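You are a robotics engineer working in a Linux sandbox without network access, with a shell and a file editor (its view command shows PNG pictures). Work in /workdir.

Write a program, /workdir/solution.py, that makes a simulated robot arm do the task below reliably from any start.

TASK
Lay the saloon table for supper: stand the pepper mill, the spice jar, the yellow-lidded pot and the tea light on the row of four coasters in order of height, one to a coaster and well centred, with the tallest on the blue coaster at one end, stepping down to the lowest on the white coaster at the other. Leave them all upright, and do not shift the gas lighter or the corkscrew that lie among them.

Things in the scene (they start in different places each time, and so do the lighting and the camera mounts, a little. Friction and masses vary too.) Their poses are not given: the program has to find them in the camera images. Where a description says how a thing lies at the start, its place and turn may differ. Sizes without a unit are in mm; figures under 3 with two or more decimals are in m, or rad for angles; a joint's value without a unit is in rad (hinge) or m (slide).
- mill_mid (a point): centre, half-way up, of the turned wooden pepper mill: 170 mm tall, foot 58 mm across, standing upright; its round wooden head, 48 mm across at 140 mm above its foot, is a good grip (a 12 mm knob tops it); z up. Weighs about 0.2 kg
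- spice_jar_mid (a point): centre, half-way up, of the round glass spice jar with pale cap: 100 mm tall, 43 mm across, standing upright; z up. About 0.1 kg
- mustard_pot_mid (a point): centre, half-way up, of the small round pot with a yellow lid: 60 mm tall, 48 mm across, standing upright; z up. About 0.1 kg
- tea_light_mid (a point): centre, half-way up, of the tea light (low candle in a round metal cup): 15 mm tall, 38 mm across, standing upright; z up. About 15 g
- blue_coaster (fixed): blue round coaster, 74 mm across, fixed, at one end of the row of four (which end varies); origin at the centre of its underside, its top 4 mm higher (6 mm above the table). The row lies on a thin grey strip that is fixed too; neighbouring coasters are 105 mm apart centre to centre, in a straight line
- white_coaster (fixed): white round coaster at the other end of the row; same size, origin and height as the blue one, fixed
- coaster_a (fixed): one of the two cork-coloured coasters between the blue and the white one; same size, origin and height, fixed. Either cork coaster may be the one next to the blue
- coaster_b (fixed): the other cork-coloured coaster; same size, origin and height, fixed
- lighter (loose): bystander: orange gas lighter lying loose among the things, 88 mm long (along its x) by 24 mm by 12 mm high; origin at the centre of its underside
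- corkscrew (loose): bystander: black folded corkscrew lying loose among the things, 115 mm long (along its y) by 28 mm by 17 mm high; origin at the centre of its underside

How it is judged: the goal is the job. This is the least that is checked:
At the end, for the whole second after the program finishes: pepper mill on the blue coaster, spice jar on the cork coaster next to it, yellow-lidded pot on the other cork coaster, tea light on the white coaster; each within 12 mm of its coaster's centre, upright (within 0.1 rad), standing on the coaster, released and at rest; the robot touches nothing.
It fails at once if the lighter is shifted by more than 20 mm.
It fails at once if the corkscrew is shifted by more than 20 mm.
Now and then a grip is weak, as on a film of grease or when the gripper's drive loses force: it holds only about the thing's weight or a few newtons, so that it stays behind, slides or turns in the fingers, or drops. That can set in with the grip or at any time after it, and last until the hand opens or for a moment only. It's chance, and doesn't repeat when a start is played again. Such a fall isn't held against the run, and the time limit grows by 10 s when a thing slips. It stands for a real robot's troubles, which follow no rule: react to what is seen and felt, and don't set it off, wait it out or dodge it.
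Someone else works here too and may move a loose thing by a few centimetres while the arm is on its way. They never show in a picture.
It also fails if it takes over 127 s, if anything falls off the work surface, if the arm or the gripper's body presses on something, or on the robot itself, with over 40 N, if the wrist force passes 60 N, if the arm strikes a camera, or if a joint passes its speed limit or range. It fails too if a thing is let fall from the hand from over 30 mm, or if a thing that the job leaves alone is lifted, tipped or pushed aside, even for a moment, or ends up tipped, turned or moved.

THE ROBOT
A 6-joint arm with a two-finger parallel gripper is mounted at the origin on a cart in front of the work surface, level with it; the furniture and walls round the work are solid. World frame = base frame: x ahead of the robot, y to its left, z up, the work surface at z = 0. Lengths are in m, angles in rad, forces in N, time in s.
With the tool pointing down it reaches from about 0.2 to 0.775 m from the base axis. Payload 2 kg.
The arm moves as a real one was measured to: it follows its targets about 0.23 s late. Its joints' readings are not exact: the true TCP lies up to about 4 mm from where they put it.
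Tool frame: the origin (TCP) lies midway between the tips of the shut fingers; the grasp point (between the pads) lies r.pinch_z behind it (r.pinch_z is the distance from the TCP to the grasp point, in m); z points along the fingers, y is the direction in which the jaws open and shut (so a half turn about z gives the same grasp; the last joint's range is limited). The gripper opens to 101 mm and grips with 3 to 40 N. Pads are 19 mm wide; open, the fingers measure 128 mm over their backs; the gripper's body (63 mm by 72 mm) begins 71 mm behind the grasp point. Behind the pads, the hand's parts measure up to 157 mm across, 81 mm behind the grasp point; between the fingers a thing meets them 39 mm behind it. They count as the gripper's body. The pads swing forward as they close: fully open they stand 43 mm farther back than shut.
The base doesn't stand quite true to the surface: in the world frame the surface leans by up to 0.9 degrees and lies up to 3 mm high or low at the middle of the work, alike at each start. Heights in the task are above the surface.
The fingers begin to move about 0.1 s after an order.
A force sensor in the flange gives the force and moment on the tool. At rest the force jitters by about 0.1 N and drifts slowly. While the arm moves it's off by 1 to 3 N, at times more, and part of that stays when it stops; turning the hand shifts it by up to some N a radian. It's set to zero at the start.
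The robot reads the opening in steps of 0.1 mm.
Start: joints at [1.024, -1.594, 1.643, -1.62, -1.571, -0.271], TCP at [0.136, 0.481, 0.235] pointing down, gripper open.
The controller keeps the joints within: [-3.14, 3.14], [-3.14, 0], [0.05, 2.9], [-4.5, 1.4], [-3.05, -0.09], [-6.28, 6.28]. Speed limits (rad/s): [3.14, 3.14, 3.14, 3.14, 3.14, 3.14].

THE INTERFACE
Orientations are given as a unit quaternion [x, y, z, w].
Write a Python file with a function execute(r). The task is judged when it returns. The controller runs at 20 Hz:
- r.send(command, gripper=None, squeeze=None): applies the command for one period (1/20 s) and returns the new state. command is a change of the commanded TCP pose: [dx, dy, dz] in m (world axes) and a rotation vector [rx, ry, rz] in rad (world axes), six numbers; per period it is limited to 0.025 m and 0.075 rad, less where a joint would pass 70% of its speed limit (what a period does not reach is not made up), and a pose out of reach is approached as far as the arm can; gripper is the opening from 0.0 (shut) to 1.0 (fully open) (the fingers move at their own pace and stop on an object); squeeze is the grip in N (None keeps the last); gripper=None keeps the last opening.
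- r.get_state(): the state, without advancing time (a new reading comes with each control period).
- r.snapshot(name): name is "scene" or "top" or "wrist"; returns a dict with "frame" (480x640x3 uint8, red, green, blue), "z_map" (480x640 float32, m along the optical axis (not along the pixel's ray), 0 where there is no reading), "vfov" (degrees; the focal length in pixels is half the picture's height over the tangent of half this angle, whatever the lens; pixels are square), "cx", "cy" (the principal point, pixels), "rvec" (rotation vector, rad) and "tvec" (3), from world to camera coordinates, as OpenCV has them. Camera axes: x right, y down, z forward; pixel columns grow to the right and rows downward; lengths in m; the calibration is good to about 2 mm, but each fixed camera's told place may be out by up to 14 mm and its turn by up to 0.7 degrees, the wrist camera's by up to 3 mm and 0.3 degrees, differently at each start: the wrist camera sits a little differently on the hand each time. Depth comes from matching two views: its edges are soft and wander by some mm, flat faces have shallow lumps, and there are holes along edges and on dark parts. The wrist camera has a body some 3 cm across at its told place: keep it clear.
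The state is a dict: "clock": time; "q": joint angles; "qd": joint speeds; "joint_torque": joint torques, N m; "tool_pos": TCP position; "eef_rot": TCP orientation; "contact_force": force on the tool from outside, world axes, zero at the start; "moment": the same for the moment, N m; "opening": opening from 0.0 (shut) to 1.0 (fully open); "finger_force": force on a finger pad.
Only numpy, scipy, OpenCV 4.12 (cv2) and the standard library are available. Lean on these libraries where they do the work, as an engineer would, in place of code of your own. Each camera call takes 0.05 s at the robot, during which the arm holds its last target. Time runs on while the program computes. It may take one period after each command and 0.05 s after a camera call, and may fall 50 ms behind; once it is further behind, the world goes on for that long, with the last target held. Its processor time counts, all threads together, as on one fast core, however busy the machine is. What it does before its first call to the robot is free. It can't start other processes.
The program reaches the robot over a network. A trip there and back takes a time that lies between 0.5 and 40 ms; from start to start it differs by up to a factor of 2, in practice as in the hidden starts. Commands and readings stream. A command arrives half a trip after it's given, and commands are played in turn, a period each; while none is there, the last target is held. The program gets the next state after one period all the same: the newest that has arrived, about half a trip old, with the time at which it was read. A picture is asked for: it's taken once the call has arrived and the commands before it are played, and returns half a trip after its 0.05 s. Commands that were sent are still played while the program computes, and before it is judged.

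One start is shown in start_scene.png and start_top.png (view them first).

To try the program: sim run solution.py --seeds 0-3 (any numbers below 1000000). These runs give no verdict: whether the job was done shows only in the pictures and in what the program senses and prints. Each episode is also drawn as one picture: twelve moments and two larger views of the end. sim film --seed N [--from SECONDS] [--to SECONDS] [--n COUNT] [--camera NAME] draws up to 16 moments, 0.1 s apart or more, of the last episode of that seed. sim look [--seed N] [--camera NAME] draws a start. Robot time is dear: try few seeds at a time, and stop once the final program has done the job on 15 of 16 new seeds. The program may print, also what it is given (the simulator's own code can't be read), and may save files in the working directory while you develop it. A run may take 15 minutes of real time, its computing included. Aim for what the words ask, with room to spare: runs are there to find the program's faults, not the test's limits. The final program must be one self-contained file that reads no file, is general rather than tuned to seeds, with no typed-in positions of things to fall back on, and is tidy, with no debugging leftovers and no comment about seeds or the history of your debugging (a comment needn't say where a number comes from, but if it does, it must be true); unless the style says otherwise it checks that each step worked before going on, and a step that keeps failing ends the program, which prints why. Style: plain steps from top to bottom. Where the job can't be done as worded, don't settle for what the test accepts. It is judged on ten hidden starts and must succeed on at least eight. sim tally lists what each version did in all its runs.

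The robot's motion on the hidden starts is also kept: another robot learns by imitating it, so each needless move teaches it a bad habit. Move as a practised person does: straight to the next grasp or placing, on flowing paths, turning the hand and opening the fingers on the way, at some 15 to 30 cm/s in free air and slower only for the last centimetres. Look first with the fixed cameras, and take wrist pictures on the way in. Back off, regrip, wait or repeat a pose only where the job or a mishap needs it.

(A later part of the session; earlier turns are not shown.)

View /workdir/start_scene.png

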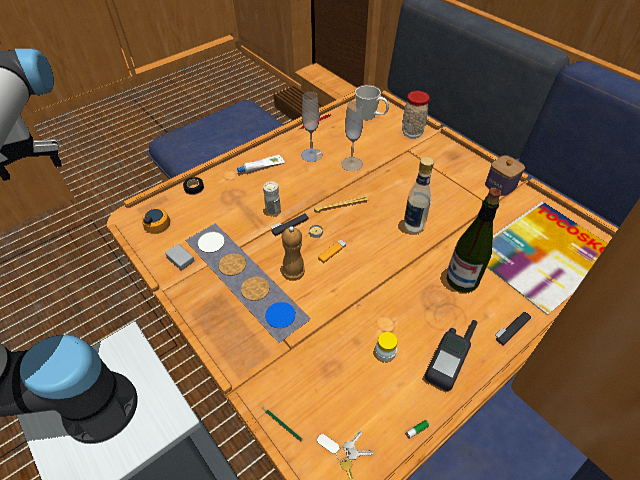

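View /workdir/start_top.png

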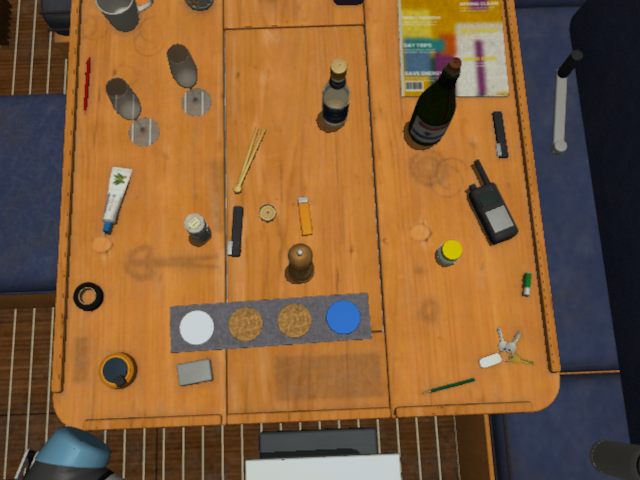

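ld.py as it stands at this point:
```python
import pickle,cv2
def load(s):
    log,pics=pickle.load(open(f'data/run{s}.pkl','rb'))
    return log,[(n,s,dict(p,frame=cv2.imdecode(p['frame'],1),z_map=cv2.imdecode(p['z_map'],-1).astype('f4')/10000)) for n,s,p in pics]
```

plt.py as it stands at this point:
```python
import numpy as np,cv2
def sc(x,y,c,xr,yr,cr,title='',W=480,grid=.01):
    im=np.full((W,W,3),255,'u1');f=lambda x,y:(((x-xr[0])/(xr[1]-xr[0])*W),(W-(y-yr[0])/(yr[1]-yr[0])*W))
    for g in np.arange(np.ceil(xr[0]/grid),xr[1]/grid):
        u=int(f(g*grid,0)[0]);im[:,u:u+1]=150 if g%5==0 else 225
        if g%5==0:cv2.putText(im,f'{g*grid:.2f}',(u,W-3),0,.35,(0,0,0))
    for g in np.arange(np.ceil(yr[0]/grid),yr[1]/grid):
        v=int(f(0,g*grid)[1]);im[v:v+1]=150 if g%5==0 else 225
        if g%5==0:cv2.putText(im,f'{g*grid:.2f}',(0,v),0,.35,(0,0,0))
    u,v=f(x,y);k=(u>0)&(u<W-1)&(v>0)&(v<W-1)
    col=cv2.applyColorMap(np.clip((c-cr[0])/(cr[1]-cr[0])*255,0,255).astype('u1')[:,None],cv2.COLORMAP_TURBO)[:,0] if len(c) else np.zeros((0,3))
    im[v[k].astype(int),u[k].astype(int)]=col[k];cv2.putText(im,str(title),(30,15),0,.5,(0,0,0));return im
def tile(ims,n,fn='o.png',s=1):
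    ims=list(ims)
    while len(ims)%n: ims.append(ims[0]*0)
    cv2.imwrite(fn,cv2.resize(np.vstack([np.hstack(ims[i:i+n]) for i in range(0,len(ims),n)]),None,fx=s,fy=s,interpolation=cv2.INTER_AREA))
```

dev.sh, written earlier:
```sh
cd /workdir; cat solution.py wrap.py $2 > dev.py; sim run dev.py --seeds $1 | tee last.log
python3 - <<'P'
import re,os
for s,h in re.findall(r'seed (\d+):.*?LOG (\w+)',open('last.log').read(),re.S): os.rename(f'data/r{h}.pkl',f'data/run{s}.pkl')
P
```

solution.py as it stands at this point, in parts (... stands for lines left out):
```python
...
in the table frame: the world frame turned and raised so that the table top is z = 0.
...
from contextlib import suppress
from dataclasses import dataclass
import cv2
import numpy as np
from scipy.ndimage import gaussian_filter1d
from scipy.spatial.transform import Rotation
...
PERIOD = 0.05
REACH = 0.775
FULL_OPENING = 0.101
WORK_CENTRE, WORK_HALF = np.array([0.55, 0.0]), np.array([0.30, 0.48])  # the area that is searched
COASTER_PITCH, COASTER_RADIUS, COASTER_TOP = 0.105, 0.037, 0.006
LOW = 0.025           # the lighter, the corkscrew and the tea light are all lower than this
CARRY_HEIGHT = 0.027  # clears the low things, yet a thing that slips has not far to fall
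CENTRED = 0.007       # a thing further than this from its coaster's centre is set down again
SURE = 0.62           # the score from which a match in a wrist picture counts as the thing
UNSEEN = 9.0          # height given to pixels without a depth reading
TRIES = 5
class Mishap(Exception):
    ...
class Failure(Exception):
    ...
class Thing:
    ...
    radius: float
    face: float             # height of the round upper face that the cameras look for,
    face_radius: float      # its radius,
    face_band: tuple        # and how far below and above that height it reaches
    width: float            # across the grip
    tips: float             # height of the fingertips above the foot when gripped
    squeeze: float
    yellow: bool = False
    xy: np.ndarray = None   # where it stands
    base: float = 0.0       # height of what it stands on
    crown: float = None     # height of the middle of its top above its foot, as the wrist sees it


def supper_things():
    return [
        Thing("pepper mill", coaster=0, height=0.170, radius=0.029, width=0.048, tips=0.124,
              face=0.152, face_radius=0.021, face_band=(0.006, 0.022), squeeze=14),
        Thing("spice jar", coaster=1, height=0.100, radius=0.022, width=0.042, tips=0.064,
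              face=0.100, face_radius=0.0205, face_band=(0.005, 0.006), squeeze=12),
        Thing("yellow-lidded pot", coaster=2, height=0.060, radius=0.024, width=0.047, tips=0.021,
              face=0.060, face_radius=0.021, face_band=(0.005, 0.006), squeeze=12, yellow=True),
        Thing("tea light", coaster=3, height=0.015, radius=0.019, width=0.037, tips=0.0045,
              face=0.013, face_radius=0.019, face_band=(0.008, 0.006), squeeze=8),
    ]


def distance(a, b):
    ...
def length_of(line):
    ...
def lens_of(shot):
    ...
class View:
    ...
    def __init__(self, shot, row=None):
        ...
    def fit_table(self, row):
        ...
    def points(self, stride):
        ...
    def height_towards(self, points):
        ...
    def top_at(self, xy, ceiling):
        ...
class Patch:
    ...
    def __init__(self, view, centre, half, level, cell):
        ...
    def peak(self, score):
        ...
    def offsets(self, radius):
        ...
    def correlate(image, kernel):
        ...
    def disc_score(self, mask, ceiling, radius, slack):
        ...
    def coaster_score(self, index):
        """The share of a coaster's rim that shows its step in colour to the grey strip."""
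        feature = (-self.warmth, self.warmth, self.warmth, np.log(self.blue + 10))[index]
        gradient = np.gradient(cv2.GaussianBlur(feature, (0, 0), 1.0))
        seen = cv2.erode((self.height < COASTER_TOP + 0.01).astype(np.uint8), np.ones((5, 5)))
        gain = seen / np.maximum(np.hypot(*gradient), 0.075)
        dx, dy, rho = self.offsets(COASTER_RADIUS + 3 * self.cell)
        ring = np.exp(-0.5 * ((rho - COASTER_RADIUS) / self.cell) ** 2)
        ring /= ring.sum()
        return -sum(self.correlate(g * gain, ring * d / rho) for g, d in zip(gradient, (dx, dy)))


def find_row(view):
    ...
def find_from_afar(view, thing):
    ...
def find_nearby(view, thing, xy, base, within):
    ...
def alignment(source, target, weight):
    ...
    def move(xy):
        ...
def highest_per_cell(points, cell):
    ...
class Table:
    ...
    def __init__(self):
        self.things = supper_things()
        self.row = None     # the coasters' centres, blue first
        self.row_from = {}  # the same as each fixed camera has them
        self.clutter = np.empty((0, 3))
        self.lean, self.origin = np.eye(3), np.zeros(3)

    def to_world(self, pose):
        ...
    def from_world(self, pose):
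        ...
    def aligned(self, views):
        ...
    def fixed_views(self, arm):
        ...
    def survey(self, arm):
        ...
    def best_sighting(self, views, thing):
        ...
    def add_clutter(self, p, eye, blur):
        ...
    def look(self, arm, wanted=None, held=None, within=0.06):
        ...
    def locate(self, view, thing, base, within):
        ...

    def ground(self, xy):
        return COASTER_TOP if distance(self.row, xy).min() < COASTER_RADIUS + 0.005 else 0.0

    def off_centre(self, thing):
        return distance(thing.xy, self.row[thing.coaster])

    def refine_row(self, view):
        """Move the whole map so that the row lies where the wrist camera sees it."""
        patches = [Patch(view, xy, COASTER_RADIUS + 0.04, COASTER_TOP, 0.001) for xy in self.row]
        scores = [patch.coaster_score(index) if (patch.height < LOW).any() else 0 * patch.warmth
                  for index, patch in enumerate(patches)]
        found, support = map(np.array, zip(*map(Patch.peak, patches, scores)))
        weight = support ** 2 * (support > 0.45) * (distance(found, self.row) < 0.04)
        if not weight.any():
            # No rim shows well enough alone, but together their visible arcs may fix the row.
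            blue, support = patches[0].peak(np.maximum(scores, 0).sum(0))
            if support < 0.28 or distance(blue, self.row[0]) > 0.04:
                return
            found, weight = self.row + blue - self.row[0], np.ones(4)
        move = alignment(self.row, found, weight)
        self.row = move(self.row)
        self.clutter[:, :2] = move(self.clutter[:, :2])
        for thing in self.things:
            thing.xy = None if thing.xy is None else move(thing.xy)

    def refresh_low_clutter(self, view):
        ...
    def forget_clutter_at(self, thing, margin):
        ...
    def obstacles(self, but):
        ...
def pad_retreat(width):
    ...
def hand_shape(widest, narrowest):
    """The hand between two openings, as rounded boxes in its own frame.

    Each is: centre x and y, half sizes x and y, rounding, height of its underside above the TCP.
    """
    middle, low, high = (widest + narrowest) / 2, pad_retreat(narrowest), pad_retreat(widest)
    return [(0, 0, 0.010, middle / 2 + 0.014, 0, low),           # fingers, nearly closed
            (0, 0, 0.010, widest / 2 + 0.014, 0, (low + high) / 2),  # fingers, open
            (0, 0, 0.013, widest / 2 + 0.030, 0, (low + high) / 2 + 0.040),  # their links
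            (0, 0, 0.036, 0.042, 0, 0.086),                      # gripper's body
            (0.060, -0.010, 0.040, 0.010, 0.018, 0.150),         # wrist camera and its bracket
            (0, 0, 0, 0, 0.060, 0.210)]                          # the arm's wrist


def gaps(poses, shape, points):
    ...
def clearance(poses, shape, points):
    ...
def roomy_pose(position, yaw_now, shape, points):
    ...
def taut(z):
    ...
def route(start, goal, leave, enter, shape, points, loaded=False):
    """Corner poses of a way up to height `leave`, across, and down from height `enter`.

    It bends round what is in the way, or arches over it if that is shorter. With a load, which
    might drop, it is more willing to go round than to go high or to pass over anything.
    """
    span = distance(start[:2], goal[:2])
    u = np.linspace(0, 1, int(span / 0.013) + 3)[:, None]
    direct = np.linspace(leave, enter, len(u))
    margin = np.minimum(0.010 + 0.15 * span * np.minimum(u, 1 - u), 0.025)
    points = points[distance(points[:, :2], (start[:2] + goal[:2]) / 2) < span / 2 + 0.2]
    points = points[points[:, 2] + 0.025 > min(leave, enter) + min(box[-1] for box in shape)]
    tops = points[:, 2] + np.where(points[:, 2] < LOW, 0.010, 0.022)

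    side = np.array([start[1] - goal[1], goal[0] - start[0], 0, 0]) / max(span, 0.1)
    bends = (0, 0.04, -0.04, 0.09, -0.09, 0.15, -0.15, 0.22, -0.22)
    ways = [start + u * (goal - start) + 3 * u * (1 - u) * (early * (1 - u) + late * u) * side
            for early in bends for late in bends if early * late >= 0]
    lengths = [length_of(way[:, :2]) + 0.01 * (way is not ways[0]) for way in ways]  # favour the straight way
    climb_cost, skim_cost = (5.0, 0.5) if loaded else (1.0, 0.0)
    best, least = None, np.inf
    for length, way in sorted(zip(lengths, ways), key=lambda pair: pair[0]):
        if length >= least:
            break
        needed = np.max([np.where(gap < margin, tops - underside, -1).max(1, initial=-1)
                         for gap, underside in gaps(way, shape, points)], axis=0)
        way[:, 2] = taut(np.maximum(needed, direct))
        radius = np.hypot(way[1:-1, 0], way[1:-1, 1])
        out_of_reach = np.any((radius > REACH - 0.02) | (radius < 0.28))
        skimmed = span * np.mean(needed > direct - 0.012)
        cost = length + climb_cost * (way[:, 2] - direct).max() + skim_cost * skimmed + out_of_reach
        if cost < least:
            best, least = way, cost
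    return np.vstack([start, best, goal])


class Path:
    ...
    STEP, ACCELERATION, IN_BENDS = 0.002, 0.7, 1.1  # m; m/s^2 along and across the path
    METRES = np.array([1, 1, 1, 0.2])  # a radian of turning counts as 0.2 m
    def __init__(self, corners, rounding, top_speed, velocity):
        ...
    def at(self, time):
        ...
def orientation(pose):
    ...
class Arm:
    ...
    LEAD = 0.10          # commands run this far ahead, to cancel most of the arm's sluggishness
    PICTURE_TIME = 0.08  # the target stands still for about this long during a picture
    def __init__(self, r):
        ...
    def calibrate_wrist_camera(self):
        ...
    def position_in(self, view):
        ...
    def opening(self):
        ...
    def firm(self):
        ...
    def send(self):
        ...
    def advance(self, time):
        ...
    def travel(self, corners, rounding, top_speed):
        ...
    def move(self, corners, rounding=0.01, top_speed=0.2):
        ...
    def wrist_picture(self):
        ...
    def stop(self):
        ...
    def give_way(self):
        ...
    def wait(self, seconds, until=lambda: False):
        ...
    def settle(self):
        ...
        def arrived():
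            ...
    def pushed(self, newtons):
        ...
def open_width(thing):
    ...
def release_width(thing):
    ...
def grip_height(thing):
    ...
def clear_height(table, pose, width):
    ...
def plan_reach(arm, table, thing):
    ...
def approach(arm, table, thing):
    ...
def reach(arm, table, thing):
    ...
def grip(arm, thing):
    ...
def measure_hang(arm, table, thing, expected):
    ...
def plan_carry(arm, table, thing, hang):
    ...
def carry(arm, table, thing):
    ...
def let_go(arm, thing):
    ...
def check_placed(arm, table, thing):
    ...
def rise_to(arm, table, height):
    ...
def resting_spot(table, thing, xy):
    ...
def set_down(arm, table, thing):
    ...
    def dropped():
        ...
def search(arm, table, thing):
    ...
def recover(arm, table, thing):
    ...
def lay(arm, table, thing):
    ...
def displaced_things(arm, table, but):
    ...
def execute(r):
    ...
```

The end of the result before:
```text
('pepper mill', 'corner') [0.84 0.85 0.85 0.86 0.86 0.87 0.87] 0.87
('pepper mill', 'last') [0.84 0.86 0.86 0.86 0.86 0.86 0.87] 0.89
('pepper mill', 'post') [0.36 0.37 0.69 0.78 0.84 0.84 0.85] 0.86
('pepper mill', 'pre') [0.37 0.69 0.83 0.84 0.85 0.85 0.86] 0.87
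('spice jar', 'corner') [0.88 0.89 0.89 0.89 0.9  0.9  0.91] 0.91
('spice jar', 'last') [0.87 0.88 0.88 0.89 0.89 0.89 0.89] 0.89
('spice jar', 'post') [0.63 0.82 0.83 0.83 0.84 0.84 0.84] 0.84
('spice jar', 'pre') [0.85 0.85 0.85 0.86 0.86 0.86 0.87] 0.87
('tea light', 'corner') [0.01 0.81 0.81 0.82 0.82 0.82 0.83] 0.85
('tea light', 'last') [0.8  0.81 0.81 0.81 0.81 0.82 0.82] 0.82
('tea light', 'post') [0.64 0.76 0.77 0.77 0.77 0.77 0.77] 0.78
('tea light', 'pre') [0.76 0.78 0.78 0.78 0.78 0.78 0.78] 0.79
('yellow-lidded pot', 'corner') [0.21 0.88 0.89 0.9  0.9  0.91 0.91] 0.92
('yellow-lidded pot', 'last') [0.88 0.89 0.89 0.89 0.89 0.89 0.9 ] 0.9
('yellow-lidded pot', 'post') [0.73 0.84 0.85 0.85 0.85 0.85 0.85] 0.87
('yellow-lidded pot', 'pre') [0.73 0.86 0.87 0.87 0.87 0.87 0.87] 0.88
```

```bash
cd /workdir; python3 - <<'E'
import re
t=open('solution.py').read()
def rep(a,b):
    global t
    assert t.count(a)==1,a
    t=t.replace(a,b)
t=re.sub(r"SURE = .*\n","",t).replace("> SURE","> thing.sure")
rep("    yellow: bool = False\n","    sure: float = 0.60      # the score from which a match in a wrist picture counts as the thing\n    yellow: bool = False\n")
rep("squeeze=8)","squeeze=8, sure=0.68)")
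rep('''    return [(0, 0, 0.010, middle / 2 + 0.014, 0, low),           # fingers, nearly closed
            (0, 0, 0.010, widest / 2 + 0.014, 0, (low + high) / 2),  # fingers, open
            (0, 0, 0.013, widest / 2 + 0.030, 0, (low + high) / 2 + 0.040),  # their links
            (0, 0, 0.036, 0.042, 0, 0.086),                      # gripper's body
            (0.060, -0.010, 0.040, 0.010, 0.018, 0.150),         # wrist camera and its bracket
            (0, 0, 0, 0, 0.060, 0.210)]                          # the arm's wrist
''','''    return [(0, 0, 0.010, middle / 2 + 0.014, 0, low),           # fingers, nearly closed
            (0, 0, 0.010, widest / 2 + 0.014, 0, high),          # fingers, open
            (0, 0, 0.013, widest / 2 + 0.030, 0, high + 0.040),  # their links
            (0, 0, 0.036, 0.042, 0, 0.086),                      # gripper's body
            (0.060, -0.010, 0.040, 0.010, 0.018, 0.150),         # wrist camera and its bracket
            (0, 0, 0, 0, 0.060, 0.210)]                          # the arm's wrist
''')
rep("    middle, low, high = (widest + narrowest) / 2, pad_retreat(narrowest), pad_retreat(widest)\n","    middle, low = (widest + narrowest) / 2, pad_retreat(narrowest)\n    high = (low + pad_retreat(widest)) / 2\n")
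rep('''    lengths = [length_of(way[:, :2]) + 0.01 * (way is not ways[0]) for way in ways]  # favour the straight way
''','''    lengths = [length_of(way[:, :2]) for way in ways]
    lengths[0] -= 0.01  # no bending for a trifling gain
''')
open('solution.py','w').write(t)
E
bash dev.sh 36-37 fault_blind.py | grep -v "LOG\|printed\|drawn"
```

```text
seed 36: ran (29.22 s, 0.7 s of it while the program computed)
  peaks (forces smoothed over 0.04 s; joint_speed as a share of its limit): {'wrist_N': 4.35, 'joint_speed': 0.21}
    The pepper mill is on its coaster, 1 mm off centre.
    The spice jar is on its coaster, 1 mm off centre.
    The yellow-lidded pot is on its coaster, 1 mm off centre.
    The tea light is on its coaster, 2 mm off centre.
    The table is laid.
seed 37: ran (34.18 s, 0.68 s of it while the program computed)
  peaks (forces smoothed over 0.04 s; joint_speed as a share of its limit): {'wrist_N': 3.77, 'joint_speed': 0.19}
    The pepper mill is on its coaster, 1 mm off centre.
    The spice jar is on its coaster, 1 mm off centre.
    The yellow-lidded pot is on its coaster, 1 mm off centre.
    At 26.7 s the grip on the tea light gave way.
    The tea light is on its coaster, 4 mm off centre.
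    The table is laid.
2 run
```

```bash
cd /workdir; sim run solution.py --seeds 1000-1007 | tee fin1.log | grep -v "printed"
```

```text
seed 1000: ran (29.57 s, 0.17 s of it while the program computed)
  peaks (forces smoothed over 0.04 s; joint_speed as a share of its limit): {'wrist_N': 3.38, 'joint_speed': 0.24}; upsets: ['mill was moved 30 mm at 1.9 s']
    The pepper mill is on its coaster, 1 mm off centre.
    The spice jar is on its coaster, 0 mm off centre.
    The yellow-lidded pot is on its coaster, 1 mm off centre.
    At 22.7 s the grip on the tea light gave way.
    The tea light is on its coaster, 1 mm off centre.
    The table is laid.
seed 1001: ran (29.29 s, 0.2 s of it while the program computed)
  peaks (forces smoothed over 0.04 s; joint_speed as a share of its limit): {'wrist_N': 3.61, 'joint_speed': 0.25}; upsets: ['mill was moved 31 mm at 3.8 s']
    The pepper mill is on its coaster, 0 mm off centre.
    The spice jar is on its coaster, 2 mm off centre.
    The yellow-lidded pot is on its coaster, 2 mm off centre.
    The tea light is on its coaster, 3 mm off centre.
    The table is laid.
seed 1002: ran (30.86 s, 0.18 s of it while the program computed)
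  peaks (forces smoothed over 0.04 s; joint_speed as a share of its limit): {'wrist_N': 3.62, 'joint_speed': 0.22}
    The pepper mill is on its coaster, 6 mm off centre.
    The spice jar is on its coaster, 1 mm off centre.
    The yellow-lidded pot is on its coaster, 2 mm off centre.
    The tea light is on its coaster, 2 mm off centre.
    The pepper mill is on its coaster, 1 mm off centre.
    The table is laid.
seed 1003: ran (34.28 s, 0.3 s of it while the program computed)
  peaks (forces smoothed over 0.04 s; joint_speed as a share of its limit): {'wrist_N': 3.56, 'joint_speed': 0.23}; upsets: ['mill was moved 34 mm at 3.1 s']
    The pepper mill is on its coaster, 1 mm off centre.
    At 12.1 s the spice jar is sliding in the fingers.
    The spice jar is on its coaster, 2 mm off centre.
    The yellow-lidded pot is on its coaster, 1 mm off centre.
    The tea light is on its coaster, 2 mm off centre.
    The table is laid.
seed 1004: ran (17.39 s, 0.18 s of it while the program computed)
  peaks (forces smoothed over 0.04 s; joint_speed as a share of its limit): {'wrist_N': 4.42, 'joint_speed': 0.17}; upsets: ['mill was moved 32 mm at 2.0 s']
    At 6.1 s the pepper mill stands 24 mm off centre.
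    At 8.4 s the pepper mill stands 20 mm off centre.
    At 11.0 s the pepper mill stands 23 mm off centre.
    At 13.5 s the pepper mill stands 26 mm off centre.
    At 15.9 s the pepper mill stands 23 mm off centre.
    Stopped: the pepper mill could not be placed in 5 tries.
seed 1005: ran (26.32 s, 0.18 s of it while the program computed)
  peaks (forces smoothed over 0.04 s; joint_speed as a share of its limit): {'wrist_N': 3.46, 'joint_speed': 0.23}
    The pepper mill is on its coaster, 1 mm off centre.
    The spice jar is on its coaster, 2 mm off centre.
    The yellow-lidded pot is on its coaster, 2 mm off centre.
    The tea light is on its coaster, 2 mm off centre.
    The table is laid.
seed 1006: ran (26.37 s, 0.19 s of it while the program computed)
  peaks (forces smoothed over 0.04 s; joint_speed as a share of its limit): {'wrist_N': 3.9, 'joint_speed': 0.24}; upsets: ['mill was moved 27 mm at 3.8 s']
    The pepper mill is on its coaster, 1 mm off centre.
    The spice jar is on its coaster, 1 mm off centre.
    The yellow-lidded pot is on its coaster, 2 mm off centre.
    The tea light is on its coaster, 2 mm off centre.
    The table is laid.
seed 1007: ran (29.49 s, 0.18 s of it while the program computed)
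  peaks (forces smoothed over 0.04 s; joint_speed as a share of its limit): {'wrist_N': 3.57, 'joint_speed': 0.22}; upsets: ['mill was moved 19 mm at 2.5 s']
    The pepper mill is on its coaster, 2 mm off centre.
    At 11.0 s the grip on the spice jar gave way.
    The spice jar is on its coaster, 1 mm off centre.
    The yellow-lidded pot is on its coaster, 2 mm off centre.
    The tea light is on its coaster, 2 mm off centre.
    The table is laid.
seed 1000 drawn, picture: /workdir/pics/film_65_1000.png
seed 1001 drawn, picture: /workdir/pics/film_65_1001.png
seed 1002 drawn, picture: /workdir/pics/film_65_1002.png
seed 1003 drawn, picture: /workdir/pics/film_65_1003.png
seed 1004 drawn, picture: /workdir/pics/film_65_1004.png
seed 1005 drawn, picture: /workdir/pics/film_65_1005.png
seed 1006 drawn, picture: /workdir/pics/film_65_1006.png
seed 1007 drawn, picture: /workdir/pics/film_65_1007.png
8 run
```

```bash
cd /workdir; bash dev.sh 1004 | grep -v "printed\|drawn"; bash dev.sh 1002 | grep -v "printed\|drawn"; cat > t11.py <<'E'
import ld,sys,numpy as np,cv2,solution as S
from plt import tile
np.set_printoptions(precision=3,suppress=True,linewidth=220)
I=[]
for s in sys.argv[1:]:
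    log,pics=ld.load(s)
    class R:
        i=k=0;s=pics[0][1]
        def get_state(s):return s.s
        def snapshot(s,n):s.k+=1;return pics[s.k-1][2]
    arm=S.Arm(R());T=S.Table();T.survey(arm);print(T.row[[0,3]].ravel())
    for n,st,p in pics[3:15]:
        v=S.View(dict(p,tvec=p['tvec']+arm.camera_error),T.row);P=[S.Patch(v,xy,.077,.006,.001) for xy in T.row];sc=[q.coaster_score(k) for k,q in enumerate(P)]
        print(round(st['clock'],2),*[f'{q.peak(x)[1]:.2f}{(q.peak(x)[0]-c)*1000}' for q,x,c in zip(P,sc,T.row)],P[0].peak(np.maximum(sc,0).sum(0))[1].__round__(2),end=' ');T.refine_row(v);print(T.row[[0,3]].ravel())
        I.append(cv2.putText(p['frame'][...,::-1].copy(),f"{st['clock']:.2f}",(5,30),0,1,(255,255,255),2))
tile(I,6,s=.5)
E
python3 t11.py 1004 1002
```

View /workdir/o.png

```text
seed 1004: ran (17.56 s, 0.5 s of it while the program computed)
  peaks (forces smoothed over 0.04 s; joint_speed as a share of its limit): {'wrist_N': 5.15, 'joint_speed': 0.17}; upsets: ['mill was moved 32 mm at 2.1 s']
    At 6.1 s the pepper mill stands 24 mm off centre.
    At 8.4 s the pepper mill stands 20 mm off centre.
    At 11.0 s the pepper mill stands 23 mm off centre.
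    At 13.4 s the pepper mill stands 25 mm off centre.
    At 15.8 s the pepper mill stands 22 mm off centre.
    Stopped: the pepper mill could not be placed in 5 tries.
    LOG 18c47c
1 run
seed 1002: ran (25.67 s, 0.62 s of it while the program computed)
  peaks (forces smoothed over 0.04 s; joint_speed as a share of its limit): {'wrist_N': 4.16, 'joint_speed': 0.22}
    The pepper mill is on its coaster, 1 mm off centre.
    The spice jar is on its coaster, 1 mm off centre.
    The yellow-lidded pot is on its coaster, 2 mm off centre.
    The tea light is on its coaster, 4 mm off centre.
    The table is laid.
    LOG 3204f6
1 run
[ 0.442  0.1    0.429 -0.215]
1.65 0.50[ 0. 10.] 0.03[77. 20.] -0.00[-77. -77.] -0.00[-77. -77.] 0.5 [ 0.442  0.11   0.429 -0.205]
2.22 0.84[ 2. -1.] 0.11[ 4. 31.] -0.00[-77. -77.] -0.00[-77. -77.] 0.84 [ 0.444  0.109  0.431 -0.206]
2.58 0.75[ 0. -1.] 0.34[1. 0.] -0.00[-77. -77.] -0.00[-77. -77.] 1.06 [ 0.444  0.108  0.431 -0.207]
2.86 0.64[1. 0.] 0.19[2. 1.] -0.00[-77. -77.] -0.00[-77. -77.] 0.81 [ 0.445  0.108  0.432 -0.207]
3.38 0.58[0. 0.] 0.10[-14.  35.] -0.00[-77. -77.] -0.00[-77. -77.] 0.58 [ 0.445  0.108  0.432 -0.207]
4.24 0.47[0. 0.] 0.11[26. 36.] -0.00[-77. -77.] -0.00[-77. -77.] 0.49 [ 0.445  0.108  0.432 -0.207]
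5.12 0.27[14. 19.] 0.04[77. 32.] 0.04[-77.  61.] 0.14[15. 18.] 0.4 [ 0.46   0.127  0.447 -0.188]
6.18 0.26[-1.  0.] 0.13[-15. -20.] 0.05[-3. 77.] 0.03[ 55. -35.] 0.35 [ 0.445  0.107  0.432 -0.208]
6.31 0.26[14. 21.] 0.34[-1.  1.] 0.04[-77.  64.] 0.02[64. 49.] 0.53 [ 0.444  0.107  0.431 -0.208]
6.53 0.26[15. 20.] 0.32[0. 0.] 0.06[-77.  62.] 0.01[64. 49.] 0.52 [ 0.444  0.107  0.431 -0.208]
7.39 0.26[15. 20.] 0.03[-77. -22.] 0.04[-77.  75.] 0.13[17. 37.] 0.36 [ 0.46   0.127  0.447 -0.188]
8.52 0.26[-1.  0.] 0.12[72. 51.] 0.03[ 1. 77.] 0.03[ 61. -36.] 0.31 [ 0.445  0.107  0.432 -0.208]
[ 0.449  0.135  0.44  -0.18 ]
2.43 0.96[7. 2.] 0.68[6. 3.] 0.09[-77.  64.] -0.00[-77. -77.] 1.62 [ 0.456  0.137  0.445 -0.177]
2.95 0.93[ 2. -1.] 0.66[1. 0.] 0.33[1. 1.] -0.00[-77. -77.] 1.89 [ 0.458  0.137  0.445 -0.178]
3.32 0.95[0. 1.] 0.32[1. 1.] 0.14[1. 3.] 0.01[50. 46.] 1.38 [ 0.458  0.138  0.445 -0.177]
3.58 0.52[-1.  1.] 0.52[0. 2.] 0.02[-77.  59.] -0.00[-77. -77.] 1.02 [ 0.457  0.139  0.445 -0.176]
4.15 0.29[-1.  0.] 0.39[0. 0.] -0.00[-77. -77.] -0.00[-77. -77.] 0.68 [ 0.457  0.139  0.445 -0.176]
5.02 0.34[-2.  0.] 0.81[-2.  0.] 0.45[-3.  0.] 0.12[-11.  61.] 1.59 [ 0.455  0.139  0.443 -0.176]
5.78 0.96[-2. -1.] 0.30[-2. -1.] 0.27[-2.  1.] 0.02[38. 42.] 1.51 [ 0.453  0.138  0.441 -0.177]
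6.35 0.54[ 1. -1.] 0.04[-77.  50.] 0.11[1. 3.] 0.13[ 14. -17.] 0.61 [ 0.454  0.137  0.442 -0.178]
7.22 0.59[0. 0.] 0.11[0. 1.] 0.04[-77.  73.] 0.11[15. 10.] 0.71 [ 0.454  0.137  0.442 -0.178]
8.18 0.60[2. 2.] 0.44[2. 4.] 0.31[3. 5.] -0.00[-77. -77.] 1.29 [ 0.456  0.139  0.444 -0.176]
8.6 0.39[0. 2.] 0.14[1. 5.] -0.00[-77. -77.] -0.00[-77. -77.] 0.51 [ 0.457  0.142  0.445 -0.173]
8.82 0.24[-2. -1.] 0.02[77. 32.] -0.00[-77. -77.] -0.00[-77. -77.] 0.24 [ 0.457  0.142  0.445 -0.173]
```

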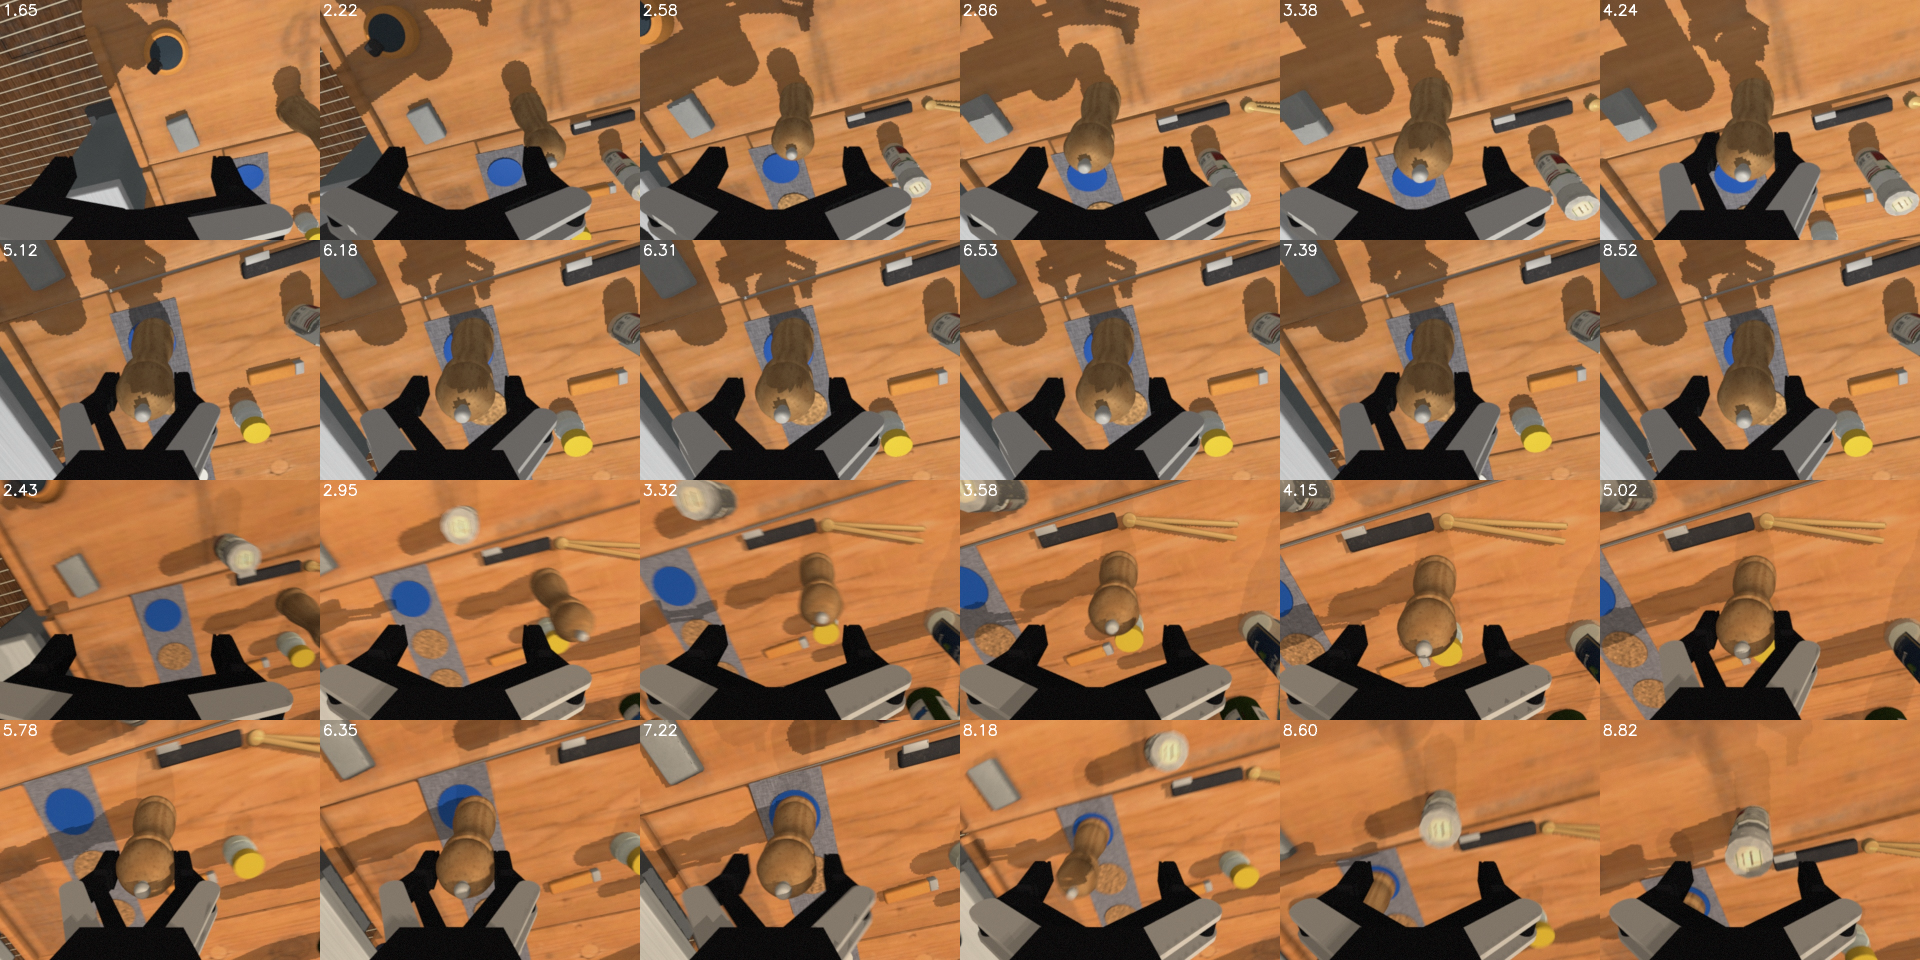

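```bash
cd /workdir; python3 - <<'E'
t=open('solution.py').read()
def rep(a,b):
    global t
    assert t.count(a)==1,a
    t=t.replace(a,b)
rep("""        feature = (-self.warmth, self.warmth, self.warmth, np.log(self.blue + 10))[index]
""","""        blue, cork = np.maximum(-self.warmth, 0.1), np.maximum(self.warmth, 0)
        feature = (blue, cork, cork, np.log(self.blue + 10))[index]
""")
rep("""        weight = support ** 2 * (support > 0.45) * (distance(found, self.row) < 0.04)
        if not weight.any():
""","""        doubt = 0.008 if self.row_seen_close else 0.04
        weight = support ** 2 * (support > 0.45) * (distance(found, self.row) < doubt)
        if weight.any():
            self.row_seen_close = True
        elif self.row_seen_close:
            return
        else:
""")
rep("support < 0.28 or distance(blue, self.row[0]) > 0.04","support < 0.3 or distance(blue, self.row[0]) > doubt")
rep("        self.clutter = np.empty((0, 3))\n","        self.row_seen_close = False\n        self.clutter = np.empty((0, 3))\n")
open('solution.py','w').write(t)
E
cat > t12.py <<'E'
import ld,sys,numpy as np,cv2,solution as S
np.set_printoptions(precision=0,suppress=True,linewidth=220)
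J=[]
for s in list(range(4,38))+[1002,1004]:
    log,pics=ld.load(s)
    class R:
        i=k=0;s=pics[0][1]
        def get_state(s):return s.s
        def snapshot(s,n):s.k+=1;return pics[s.k-1][2]
    arm=S.Arm(R());T=S.Table();T.survey(arm);r0=T.row.copy();rows=[];V=[];sup=S.find_row(S.View(pics[2][2]))[1]
    for n,st,p in pics[3:]:
        if n!='wrist':continue
        v=S.View(dict(p,tvec=p['tvec']+arm.camera_error),T.row);T.refine_row(v);rows.append(T.row);V.append(v)
    ref=np.median(rows,0);e=S.distance(np.array(rows),ref).max(1)*1000
    print(s,list(T.row_from),round(sup,2),all(t.xy is not None for t in T.things),e[:9],'later max',e[9:].max().round())
    for v in V[:12]:
        P=[S.Patch(v,xy,.077,.006,.001) for xy in ref];sc=[q.coaster_score(k) for k,q in enumerate(P)]
        tot=np.maximum(sc,0).sum(0);i,j=np.indices(tot.shape);d=np.hypot(i-77,j-77);xy,b=P[0].peak(tot)
        if S.distance(xy,ref[0])>.006:J.append((round(b,2),s))
print('highest false joint scores',sorted(J)[-8:])
E
python3 t12.py
```

```text
4 ['top', 'scene'] 0.87 True [1. 1. 2. 2. 2. 2. 2. 2. 2.] later max 3.0
5 ['top', 'scene'] 0.83 True [3. 3. 3. 2. 2. 1. 1. 1. 1.] later max 3.0
6 ['top', 'scene'] 0.87 True [4. 4. 3. 3. 3. 2. 1. 0. 1.] later max 2.0
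7 ['top', 'scene'] 0.86 True [1. 1. 2. 2. 2. 2. 1. 1. 1.] later max 2.0
8 ['top', 'scene'] 0.83 True [1. 1. 1. 1. 1. 1. 1. 2. 2.] later max 3.0
9 ['top', 'scene'] 0.86 True [1. 2. 2. 1. 2. 2. 2. 2. 2.] later max 2.0
10 ['top', 'scene'] 0.83 True [2. 2. 2. 2. 2. 2. 2. 1. 0.] later max 2.0
11 ['top', 'scene'] 0.91 True [3. 3. 2. 1. 1. 3. 3. 1. 1.] later max 4.0
12 ['top', 'scene'] 0.91 True [2. 3. 3. 3. 3. 3. 3. 2. 2.] later max 3.0
13 ['top', 'scene'] 0.9 True [1. 1. 1. 1. 1. 1. 1. 2. 2.] later max 3.0
14 ['top', 'scene'] 0.84 True [2. 1. 1. 2. 2. 1. 1. 1. 1.] later max 3.0
15 ['top', 'scene'] 0.87 True [2. 3. 2. 2. 1. 2. 4. 3. 2.] later max 5.0
16 ['top', 'scene'] 0.9 True [2. 2. 1. 1. 1. 3. 2. 2. 2.] later max 3.0
17 ['top', 'scene'] 0.89 True [1. 1. 1. 1. 1. 1. 1. 1. 0.] later max 3.0
18 ['top', 'scene'] 0.84 True [3. 4. 3. 3. 3. 3. 1. 2. 1.] later max 4.0
19 ['top', 'scene'] 0.89 True [1. 1. 1. 2. 2. 3. 5. 3. 3.] later max 5.0
20 ['top', 'scene'] 0.92 True [2. 2. 2. 2. 2. 2. 2. 2. 2.] later max 2.0
21 ['scene'] 0.88 True [0. 0. 0. 0. 0. 0. 1. 0. 2.] later max 2.0
22 ['top', 'scene'] 0.83 True [13.  5.  3.  3.  3.  3.  3.  3.  3.] later max 3.0
23 ['top', 'scene'] 0.84 True [2. 3. 3. 3. 3. 3. 3. 3. 2.] later max 4.0
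24 ['top', 'scene'] 0.83 True [2. 1. 1. 1. 1. 2. 1. 2. 2.] later max 3.0
25 ['top', 'scene'] 0.88 True [5. 4. 4. 3. 3. 3. 3. 3. 3.] later max 3.0
26 ['top', 'scene'] 0.87 True [3. 4. 2. 1. 1. 2. 2. 1. 1.] later max 4.0
27 ['top', 'scene'] 0.89 True [1. 1. 1. 1. 2. 2. 2. 2. 1.] later max 2.0
28 ['top', 'scene'] 0.87 True [2. 1. 0. 1. 1. 1. 1. 2. 3.] later max 2.0
29 ['top', 'scene'] 0.91 True [2. 3. 2. 2. 2. 2. 3. 3. 4.] later max 4.0
30 ['top', 'scene'] 0.88 True [2. 1. 1. 1. 1. 1. 3. 5. 2.] later max 4.0
31 ['top', 'scene'] 0.76 True [2. 2. 2. 2. 2. 2. 2. 2. 2.] later max 3.0
32 ['top', 'scene'] 0.83 True [2. 2. 3. 4. 4. 4. 4. 4. 4.] later max 7.0
33 ['top', 'scene'] 0.82 True [3. 3. 3. 3. 3. 3. 0. 1. 1.] later max 3.0
34 ['top', 'scene'] 0.82 True [1. 1. 1. 1. 1. 1. 1. 1. 1.] later max 3.0
35 ['top', 'scene'] 0.89 True [2. 2. 1. 1. 1. 1. 1. 1. 1.] later max 3.0
36 ['top', 'scene'] 0.92 True [3. 2. 3. 2. 2. 2. 2. 1. 2.] later max 3.0
37 ['scene'] 0.73 True [3. 3. 3. 3. 2. 2. 2. 1. 1.] later max 2.0
1002 ['top', 'scene'] 0.9 True [1. 3. 3. 3. 3. 2. 3. 2. 2.] later max 4.0
1004 ['top', 'scene'] 0.88 True [4. 1. 0. 0. 0. 0. 0. 0. 0.] later max 0.0
highest false joint scores [(0.0, 31), (0.14, 21), (0.14, 32), (0.14, 33), (0.15, 21), (0.15, 33), (0.22, 7), (0.23, 7)]
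```

```bash
cd /workdir; python3 - <<'E'
t=open('solution.py').read()
def rep(a,b):
    global t
    assert t.count(a)==1,a
    t=t.replace(a,b)
rep("""        doubt = 0.008 if self.row_seen_close else 0.04
        weight = support ** 2 * (support > 0.45) * (distance(found, self.row) < doubt)
""","""        # The row is fixed: once seen from close by, only a clear rim may move it far.
        leeway = np.where(self.row_seen_close & (support < 0.7), 0.008, 0.04)
        weight = support ** 2 * (support > 0.45) * (distance(found, self.row) < leeway)
""")
rep("distance(blue, self.row[0]) > doubt","distance(blue, self.row[0]) > leeway[0]")
open('solution.py','w').write(t)
E
sed 's/pics\[3:15\]/[x for x in pics[3:] if x[0]=="wrist"]/' t11.py > t13.py; python3 t13.py 32 | cut -c1-140
```

```text
[ 0.573  0.168  0.503 -0.139]
1.77 0.88[ 5. -9.] 0.30[ 5. -8.] 0.04[ 77. -45.] 0.07[35. 74.] 1.18 [ 0.578  0.159  0.508 -0.148]
2.31 0.19[0. 1.] 0.00[77. 39.] 0.00[76.  8.] -0.00[-77. -77.] 0.19 [ 0.578  0.159  0.508 -0.148]
2.69 0.88[2. 2.] 0.09[-70.  74.] -0.00[-77. -77.] -0.00[-77. -77.] 0.88 [ 0.58   0.161  0.51  -0.146]
2.98 0.65[-2.  0.] 0.03[-72.  77.] -0.00[-77. -77.] -0.00[-77. -77.] 0.65 [ 0.578  0.161  0.508 -0.146]
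3.56 0.43[0. 0.] -0.00[-77. -77.] -0.00[-77. -77.] -0.00[-77. -77.] 0.43 [ 0.578  0.161  0.508 -0.146]
4.44 0.32[ 0. -1.] 0.00[ 71. -62.] -0.00[-77. -77.] -0.00[-77. -77.] 0.32 [ 0.578  0.161  0.508 -0.146]
4.97 0.07[-10.  -1.] 0.14[-74.  56.] -0.00[-77. -77.] -0.00[-77. -77.] 0.14 [ 0.578  0.161  0.508 -0.146]
5.56 0.20[ 2. -3.] 0.07[-2. -2.] 0.12[-73.  58.] 0.00[ 48. -28.] 0.26 [ 0.578  0.161  0.508 -0.146]
6.34 0.44[ 2. -3.] 0.18[ 0. -2.] 0.20[ 1. -1.] -0.00[-77. -77.] 0.73 [ 0.578  0.161  0.508 -0.146]
6.47 0.46[ 2. -3.] 0.14[-71.  63.] 0.22[ 1. -1.] -0.00[-77. -77.] 0.6 [ 0.58   0.158  0.51  -0.149]
7.11 0.44[0. 0.] 0.47[-1.  1.] 0.61[-2.  1.] 0.05[-15.  41.] 1.42 [ 0.579  0.159  0.508 -0.148]
7.49 0.42[ 1. -1.] 0.36[0. 2.] 0.48[1. 2.] -0.00[-77. -77.] 1.16 [ 0.58   0.161  0.509 -0.146]
8.07 0.45[ 0. -3.] 0.11[ 72. -65.] 0.29[ 0. -1.] -0.00[-77. -77.] 0.75 [ 0.58   0.161  0.509 -0.146]
8.96 0.46[ 0. -3.] 0.05[-71.  76.] 0.20[ 0. -1.] -0.00[-77. -77.] 0.63 [ 0.58   0.158  0.509 -0.149]
9.88 0.57[-1.  0.] 0.21[-2.  1.] 0.20[0. 2.] -0.00[-77. -77.] 0.91 [ 0.579  0.158  0.508 -0.149]
11.01 0.42[ 2. -4.] 0.71[ 3. -2.] 0.71[ 2. -1.] 0.44[ 2. -2.] 2.18 [ 0.583  0.156  0.51  -0.15 ]
11.38 0.23[-1.  0.] 0.72[0. 0.] 0.60[1. 1.] 0.44[1. 1.] 1.91 [ 0.582  0.157  0.511 -0.15 ]
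11.66 0.01[ 1. -2.] 0.79[0. 1.] 0.61[0. 2.] 0.18[-2.  4.] 1.55 [ 0.583  0.158  0.511 -0.149]
12.18 -0.00[-77. -77.] 0.84[-1.  0.] 0.47[0. 0.] 0.13[24. 42.] 1.28 [ 0.581  0.158  0.511 -0.149]
13.06 -0.00[-77. -77.] 0.86[-1.  0.] 0.57[-1.  0.] 0.20[-9. 20.] 1.58 [ 0.58   0.158  0.51  -0.149]
13.83 0.20[-1.  0.] 0.56[-1.  0.] 0.09[-4.  2.] 0.13[-12.  38.] 0.84 [ 0.579  0.158  0.509 -0.149]
14.71 0.13[ 1. -1.] 0.58[ 0. -1.] 0.16[1. 0.] 0.01[-16.  42.] 0.85 [ 0.579  0.157  0.509 -0.15 ]
16.08 -0.00[-77. -77.] 0.09[ 73. -74.] 0.69[ 1. -4.] 0.68[ 1. -4.] 1.37 [ 0.58   0.153  0.51  -0.154]
16.56 -0.00[-77. -77.] -0.00[-77. -77.] 0.03[ 72. -77.] 0.68[ 0. -2.] 0.68 [ 0.58   0.151  0.51  -0.156]
16.98 -0.00[-77. -77.] -0.00[-77. -77.] -0.00[-77. -77.] 0.05[ 71. -43.] 0.05 [ 0.58   0.151  0.51  -0.156]
17.26 -0.00[-77. -77.] -0.00[-77. -77.] -0.00[-77. -77.] -0.00[-77. -77.] 0.0 [ 0.58   0.151  0.51  -0.156]
17.78 -0.00[-77. -77.] -0.00[-77. -77.] -0.00[-77. -77.] -0.00[-77. -77.] 0.0 [ 0.58   0.151  0.51  -0.156]
18.66 -0.00[-77. -77.] -0.00[-77. -77.] -0.00[-77. -77.] -0.00[-77. -77.] 0.0 [ 0.58   0.151  0.51  -0.156]
19.23 -0.00[-77. -77.] -0.00[-77. -77.] -0.00[-77. -77.] 0.23[  9. -19.] 0.23 [ 0.58   0.151  0.51  -0.156]
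19.76 -0.00[-77. -77.] -0.00[-77. -77.] 0.22[0. 7.] 0.74[0. 7.] 0.96 [ 0.58   0.158  0.51  -0.149]
20.38 -0.00[-77. -77.] 0.28[0. 0.] 0.57[ 0. -1.] 0.17[-7. 38.] 0.9 [ 0.58   0.157  0.51  -0.15 ]
21.21 -0.00[-77. -77.] 0.27[ 1. -1.] 0.54[ 0. -1.] 0.16[-1. -2.] 0.93 [ 0.58   0.156  0.51  -0.151]
22.18 -0.00[-77. -77.] 0.27[3. 1.] 0.49[3. 1.] 0.57[2. 1.] 1.32 [ 0.584  0.157  0.512 -0.15 ]
22.57 -0.00[-77. -77.] 0.19[1. 1.] 0.45[0. 2.] 0.40[1. 2.] 1.01 [ 0.584  0.159  0.512 -0.148]
22.85 -0.00[-77. -77.] 0.13[ 74. -65.] 0.13[ 75. -62.] 0.21[-1.  2.] 0.25 [ 0.584  0.159  0.512 -0.148]
23.38 -0.00[-77. -77.] 0.01[67. -7.] 0.10[ 73. -73.] 0.13[ 12. -12.] 0.13 [ 0.584  0.159  0.512 -0.148]
24.27 -0.00[-77. -77.] 0.01[62. -6.] 0.13[ 73. -65.] 0.16[ 17. -26.] 0.16 [ 0.584  0.159  0.512 -0.148]
24.9 -0.00[-77. -77.] 0.09[ 68. -75.] 0.51[-5. -3.] 0.67[-3. -2.] 1.15 [ 0.578  0.157  0.508 -0.15 ]
25.48 -0.00[-77. -77.] -0.00[-77. -77.] 0.46[-1. -1.] 0.51[ 0. -1.] 0.97 [ 0.577  0.156  0.508 -0.151]
26.37 -0.00[-77. -77.] -0.00[-77. -77.] 0.41[3. 0.] 0.57[2. 0.] 0.95 [ 0.579  0.156  0.51  -0.151]
```

```bash
cd /workdir; python3 - <<'E'
t=open('solution.py').read()
def rep(a,b):
    global t
    assert t.count(a)==1,a
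    t=t.replace(a,b)
rep("""        elif self.row_seen_close:
            return
""","")
rep("(support < 0.7), 0.008, 0.04)","(support < 0.7), 0.011, 0.04)")
open('solution.py','w').write(t)
E
python3 t12.py | awk '{print $NF}' | tr '\n' ' '; grep -n -A26 "def refine_row" solution.py; sim run solution.py --seeds 1004 | grep -v "printed\|drawn"; sim run solution.py --seeds 2000-2007 | tee fin2.log | grep -v "printed"
```

```text
3.0 3.0 5.0 2.0 4.0 2.0 2.0 5.0 3.0 3.0 3.0 5.0 3.0 3.0 5.0 5.0 3.0 2.0 3.0 4.0 3.0 3.0 4.0 3.0 2.0 5.0 4.0 3.0 7.0 4.0 4.0 3.0 3.0 3.0 5.0 1.0 7)] 359:    def refine_row(self, view):
360-        """Move the whole map so that the row lies where the wrist camera sees it."""
361-        patches = [Patch(view, xy, COASTER_RADIUS + 0.04, COASTER_TOP, 0.001) for xy in self.row]
362-        scores = [patch.coaster_score(index) if (patch.height < LOW).any() else 0 * patch.warmth
363-                  for index, patch in enumerate(patches)]
364-        found, support = map(np.array, zip(*map(Patch.peak, patches, scores)))
365-        # The row is fixed: once seen from close by, only a clear rim may move it far.
366-        leeway = np.where(self.row_seen_close & (support < 0.7), 0.011, 0.04)
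367-        weight = support ** 2 * (support > 0.45) * (distance(found, self.row) < leeway)
368-        if weight.any():
369-            self.row_seen_close = True
370-        else:
371-            # No rim shows well enough alone, but together their visible arcs may fix the row.
372-            blue, support = patches[0].peak(np.maximum(scores, 0).sum(0))
373-            if support < 0.3 or distance(blue, self.row[0]) > leeway[0]:
374-                return
375-            found, weight = self.row + blue - self.row[0], np.ones(4)
376-        move = alignment(self.row, found, weight)
377-        self.row = move(self.row)
378-        self.clutter[:, :2] = move(self.clutter[:, :2])
379-        for thing in self.things:
380-            thing.xy = None if thing.xy is None else move(thing.xy)
381-
382-    def refresh_low_clutter(self, view):
383-        """The lighter and the corkscrew may have been moved: replace what the wrist can see anew."""
384-        clear = cv2.erode((view.height < LOW).astype(np.uint8), np.ones((7, 7))) > 0
385-        stale = (self.clutter[:, 2] < LOW) & (view.height_towards(self.clutter) < 0.004)
seed 1004: ran (23.45 s, 0.2 s of it while the program computed)
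  peaks (forces smoothed over 0.04 s; joint_speed as a share of its limit): {'wrist_N': 4.78, 'joint_speed': 0.21}; upsets: ['mill was moved 32 mm at 2.0 s']
    The pepper mill is on its coaster, 2 mm off centre.
    The spice jar is on its coaster, 1 mm off centre.
    The yellow-lidded pot is on its coaster, 2 mm off centre.
    The tea light is on its coaster, 4 mm off centre.
    The table is laid.
1 run
seed 2000: ran (32.37 s, 0.21 s of it while the program computed)
  peaks (forces smoothed over 0.04 s; joint_speed as a share of its limit): {'wrist_N': 4.08, 'joint_speed': 0.27}; upsets: ['mill was moved 18 mm at 3.0 s']
    At 7.8 s the pepper mill stands 9 mm off centre.
    The pepper mill is on its coaster, 2 mm off centre.
    At 14.3 s the grip on the spice jar gave way.
    The spice jar is on its coaster, 0 mm off centre.
    The yellow-lidded pot is on its coaster, 1 mm off centre.
    The tea light is on its coaster, 1 mm off centre.
    The table is laid.
seed 2001: ran (32.17 s, 0.3 s of it while the program computed)
  peaks (forces smoothed over 0.04 s; joint_speed as a share of its limit): {'wrist_N': 3.89, 'joint_speed': 0.22}
    The pepper mill is on its coaster, 1 mm off centre.
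    The spice jar is on its coaster, 2 mm off centre.
    At 18.2 s the yellow-lidded pot is sliding in the fingers.
    The yellow-lidded pot is on its coaster, 2 mm off centre.
    The tea light is on its coaster, 2 mm off centre.
    The table is laid.
seed 2002: ran (27.3 s, 0.19 s of it while the program computed)
  peaks (forces smoothed over 0.04 s; joint_speed as a share of its limit): {'wrist_N': 4.19, 'joint_speed': 0.23}
    The pepper mill is on its coaster, 2 mm off centre.
    The spice jar is on its coaster, 1 mm off centre.
    The yellow-lidded pot is on its coaster, 1 mm off centre.
    The tea light is on its coaster, 1 mm off centre.
    The table is laid.
seed 2003: ran (26.52 s, 0.2 s of it while the program computed)
  peaks (forces smoothed over 0.04 s; joint_speed as a share of its limit): {'wrist_N': 3.82, 'joint_speed': 0.24}
    The pepper mill is on its coaster, 1 mm off centre.
    The spice jar is on its coaster, 1 mm off centre.
    The yellow-lidded pot is on its coaster, 1 mm off centre.
    The tea light is on its coaster, 1 mm off centre.
    The table is laid.
seed 2004: ran (31.82 s, 0.19 s of it while the program computed)
  peaks (forces smoothed over 0.04 s; joint_speed as a share of its limit): {'wrist_N': 4.33, 'joint_speed': 0.24}; upsets: ['mill was moved 35 mm at 3.3 s']
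    At 6.1 s the pepper mill is sliding in the fingers.
    The pepper mill is on its coaster, 0 mm off centre.
    The spice jar is on its coaster, 1 mm off centre.
    The yellow-lidded pot is on its coaster, 2 mm off centre.
    The tea light is on its coaster, 1 mm off centre.
    The table is laid.
seed 2005: ran (27.37 s, 0.19 s of it while the program computed)
  peaks (forces smoothed over 0.04 s; joint_speed as a share of its limit): {'wrist_N': 3.76, 'joint_speed': 0.25}; upsets: ['mill was moved 27 mm at 4.0 s']
    The pepper mill is on its coaster, 2 mm off centre.
    The spice jar is on its coaster, 1 mm off centre.
    The yellow-lidded pot is on its coaster, 1 mm off centre.
    The tea light is on its coaster, 2 mm off centre.
    The table is laid.
seed 2006: ran (24.63 s, 0.19 s of it while the program computed)
  peaks (forces smoothed over 0.04 s; joint_speed as a share of its limit): {'wrist_N': 3.91, 'joint_speed': 0.22}; upsets: ['mill was moved 24 mm at 3.0 s']
    The pepper mill is on its coaster, 1 mm off centre.
    The spice jar is on its coaster, 1 mm off centre.
    The yellow-lidded pot is on its coaster, 1 mm off centre.
    The tea light is on its coaster, 1 mm off centre.
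    The table is laid.
seed 2007: ran (27.49 s, 0.19 s of it while the program computed)
  peaks (forces smoothed over 0.04 s; joint_speed as a share of its limit): {'wrist_N': 3.87, 'joint_speed': 0.22}; upsets: ['mill was moved 34 mm at 3.3 s']
    The pepper mill is on its coaster, 0 mm off centre.
    The spice jar is on its coaster, 2 mm off centre.
    The yellow-lidded pot is on its coaster, 1 mm off centre.
    The tea light is on its coaster, 0 mm off centre.
    The table is laid.
seed 2000 drawn, picture: /workdir/pics/film_76_2000.png
seed 2001 drawn, picture: /workdir/pics/film_76_2001.png
seed 2002 drawn, picture: /workdir/pics/film_76_2002.png
seed 2003 drawn, picture: /workdir/pics/film_76_2003.png
seed 2004 drawn, picture: /workdir/pics/film_76_2004.png
seed 2005 drawn, picture: /workdir/pics/film_76_2005.png
seed 2006 drawn, picture: /workdir/pics/film_76_2006.png
seed 2007 drawn, picture: /workdir/pics/film_76_2007.png
8 run
```

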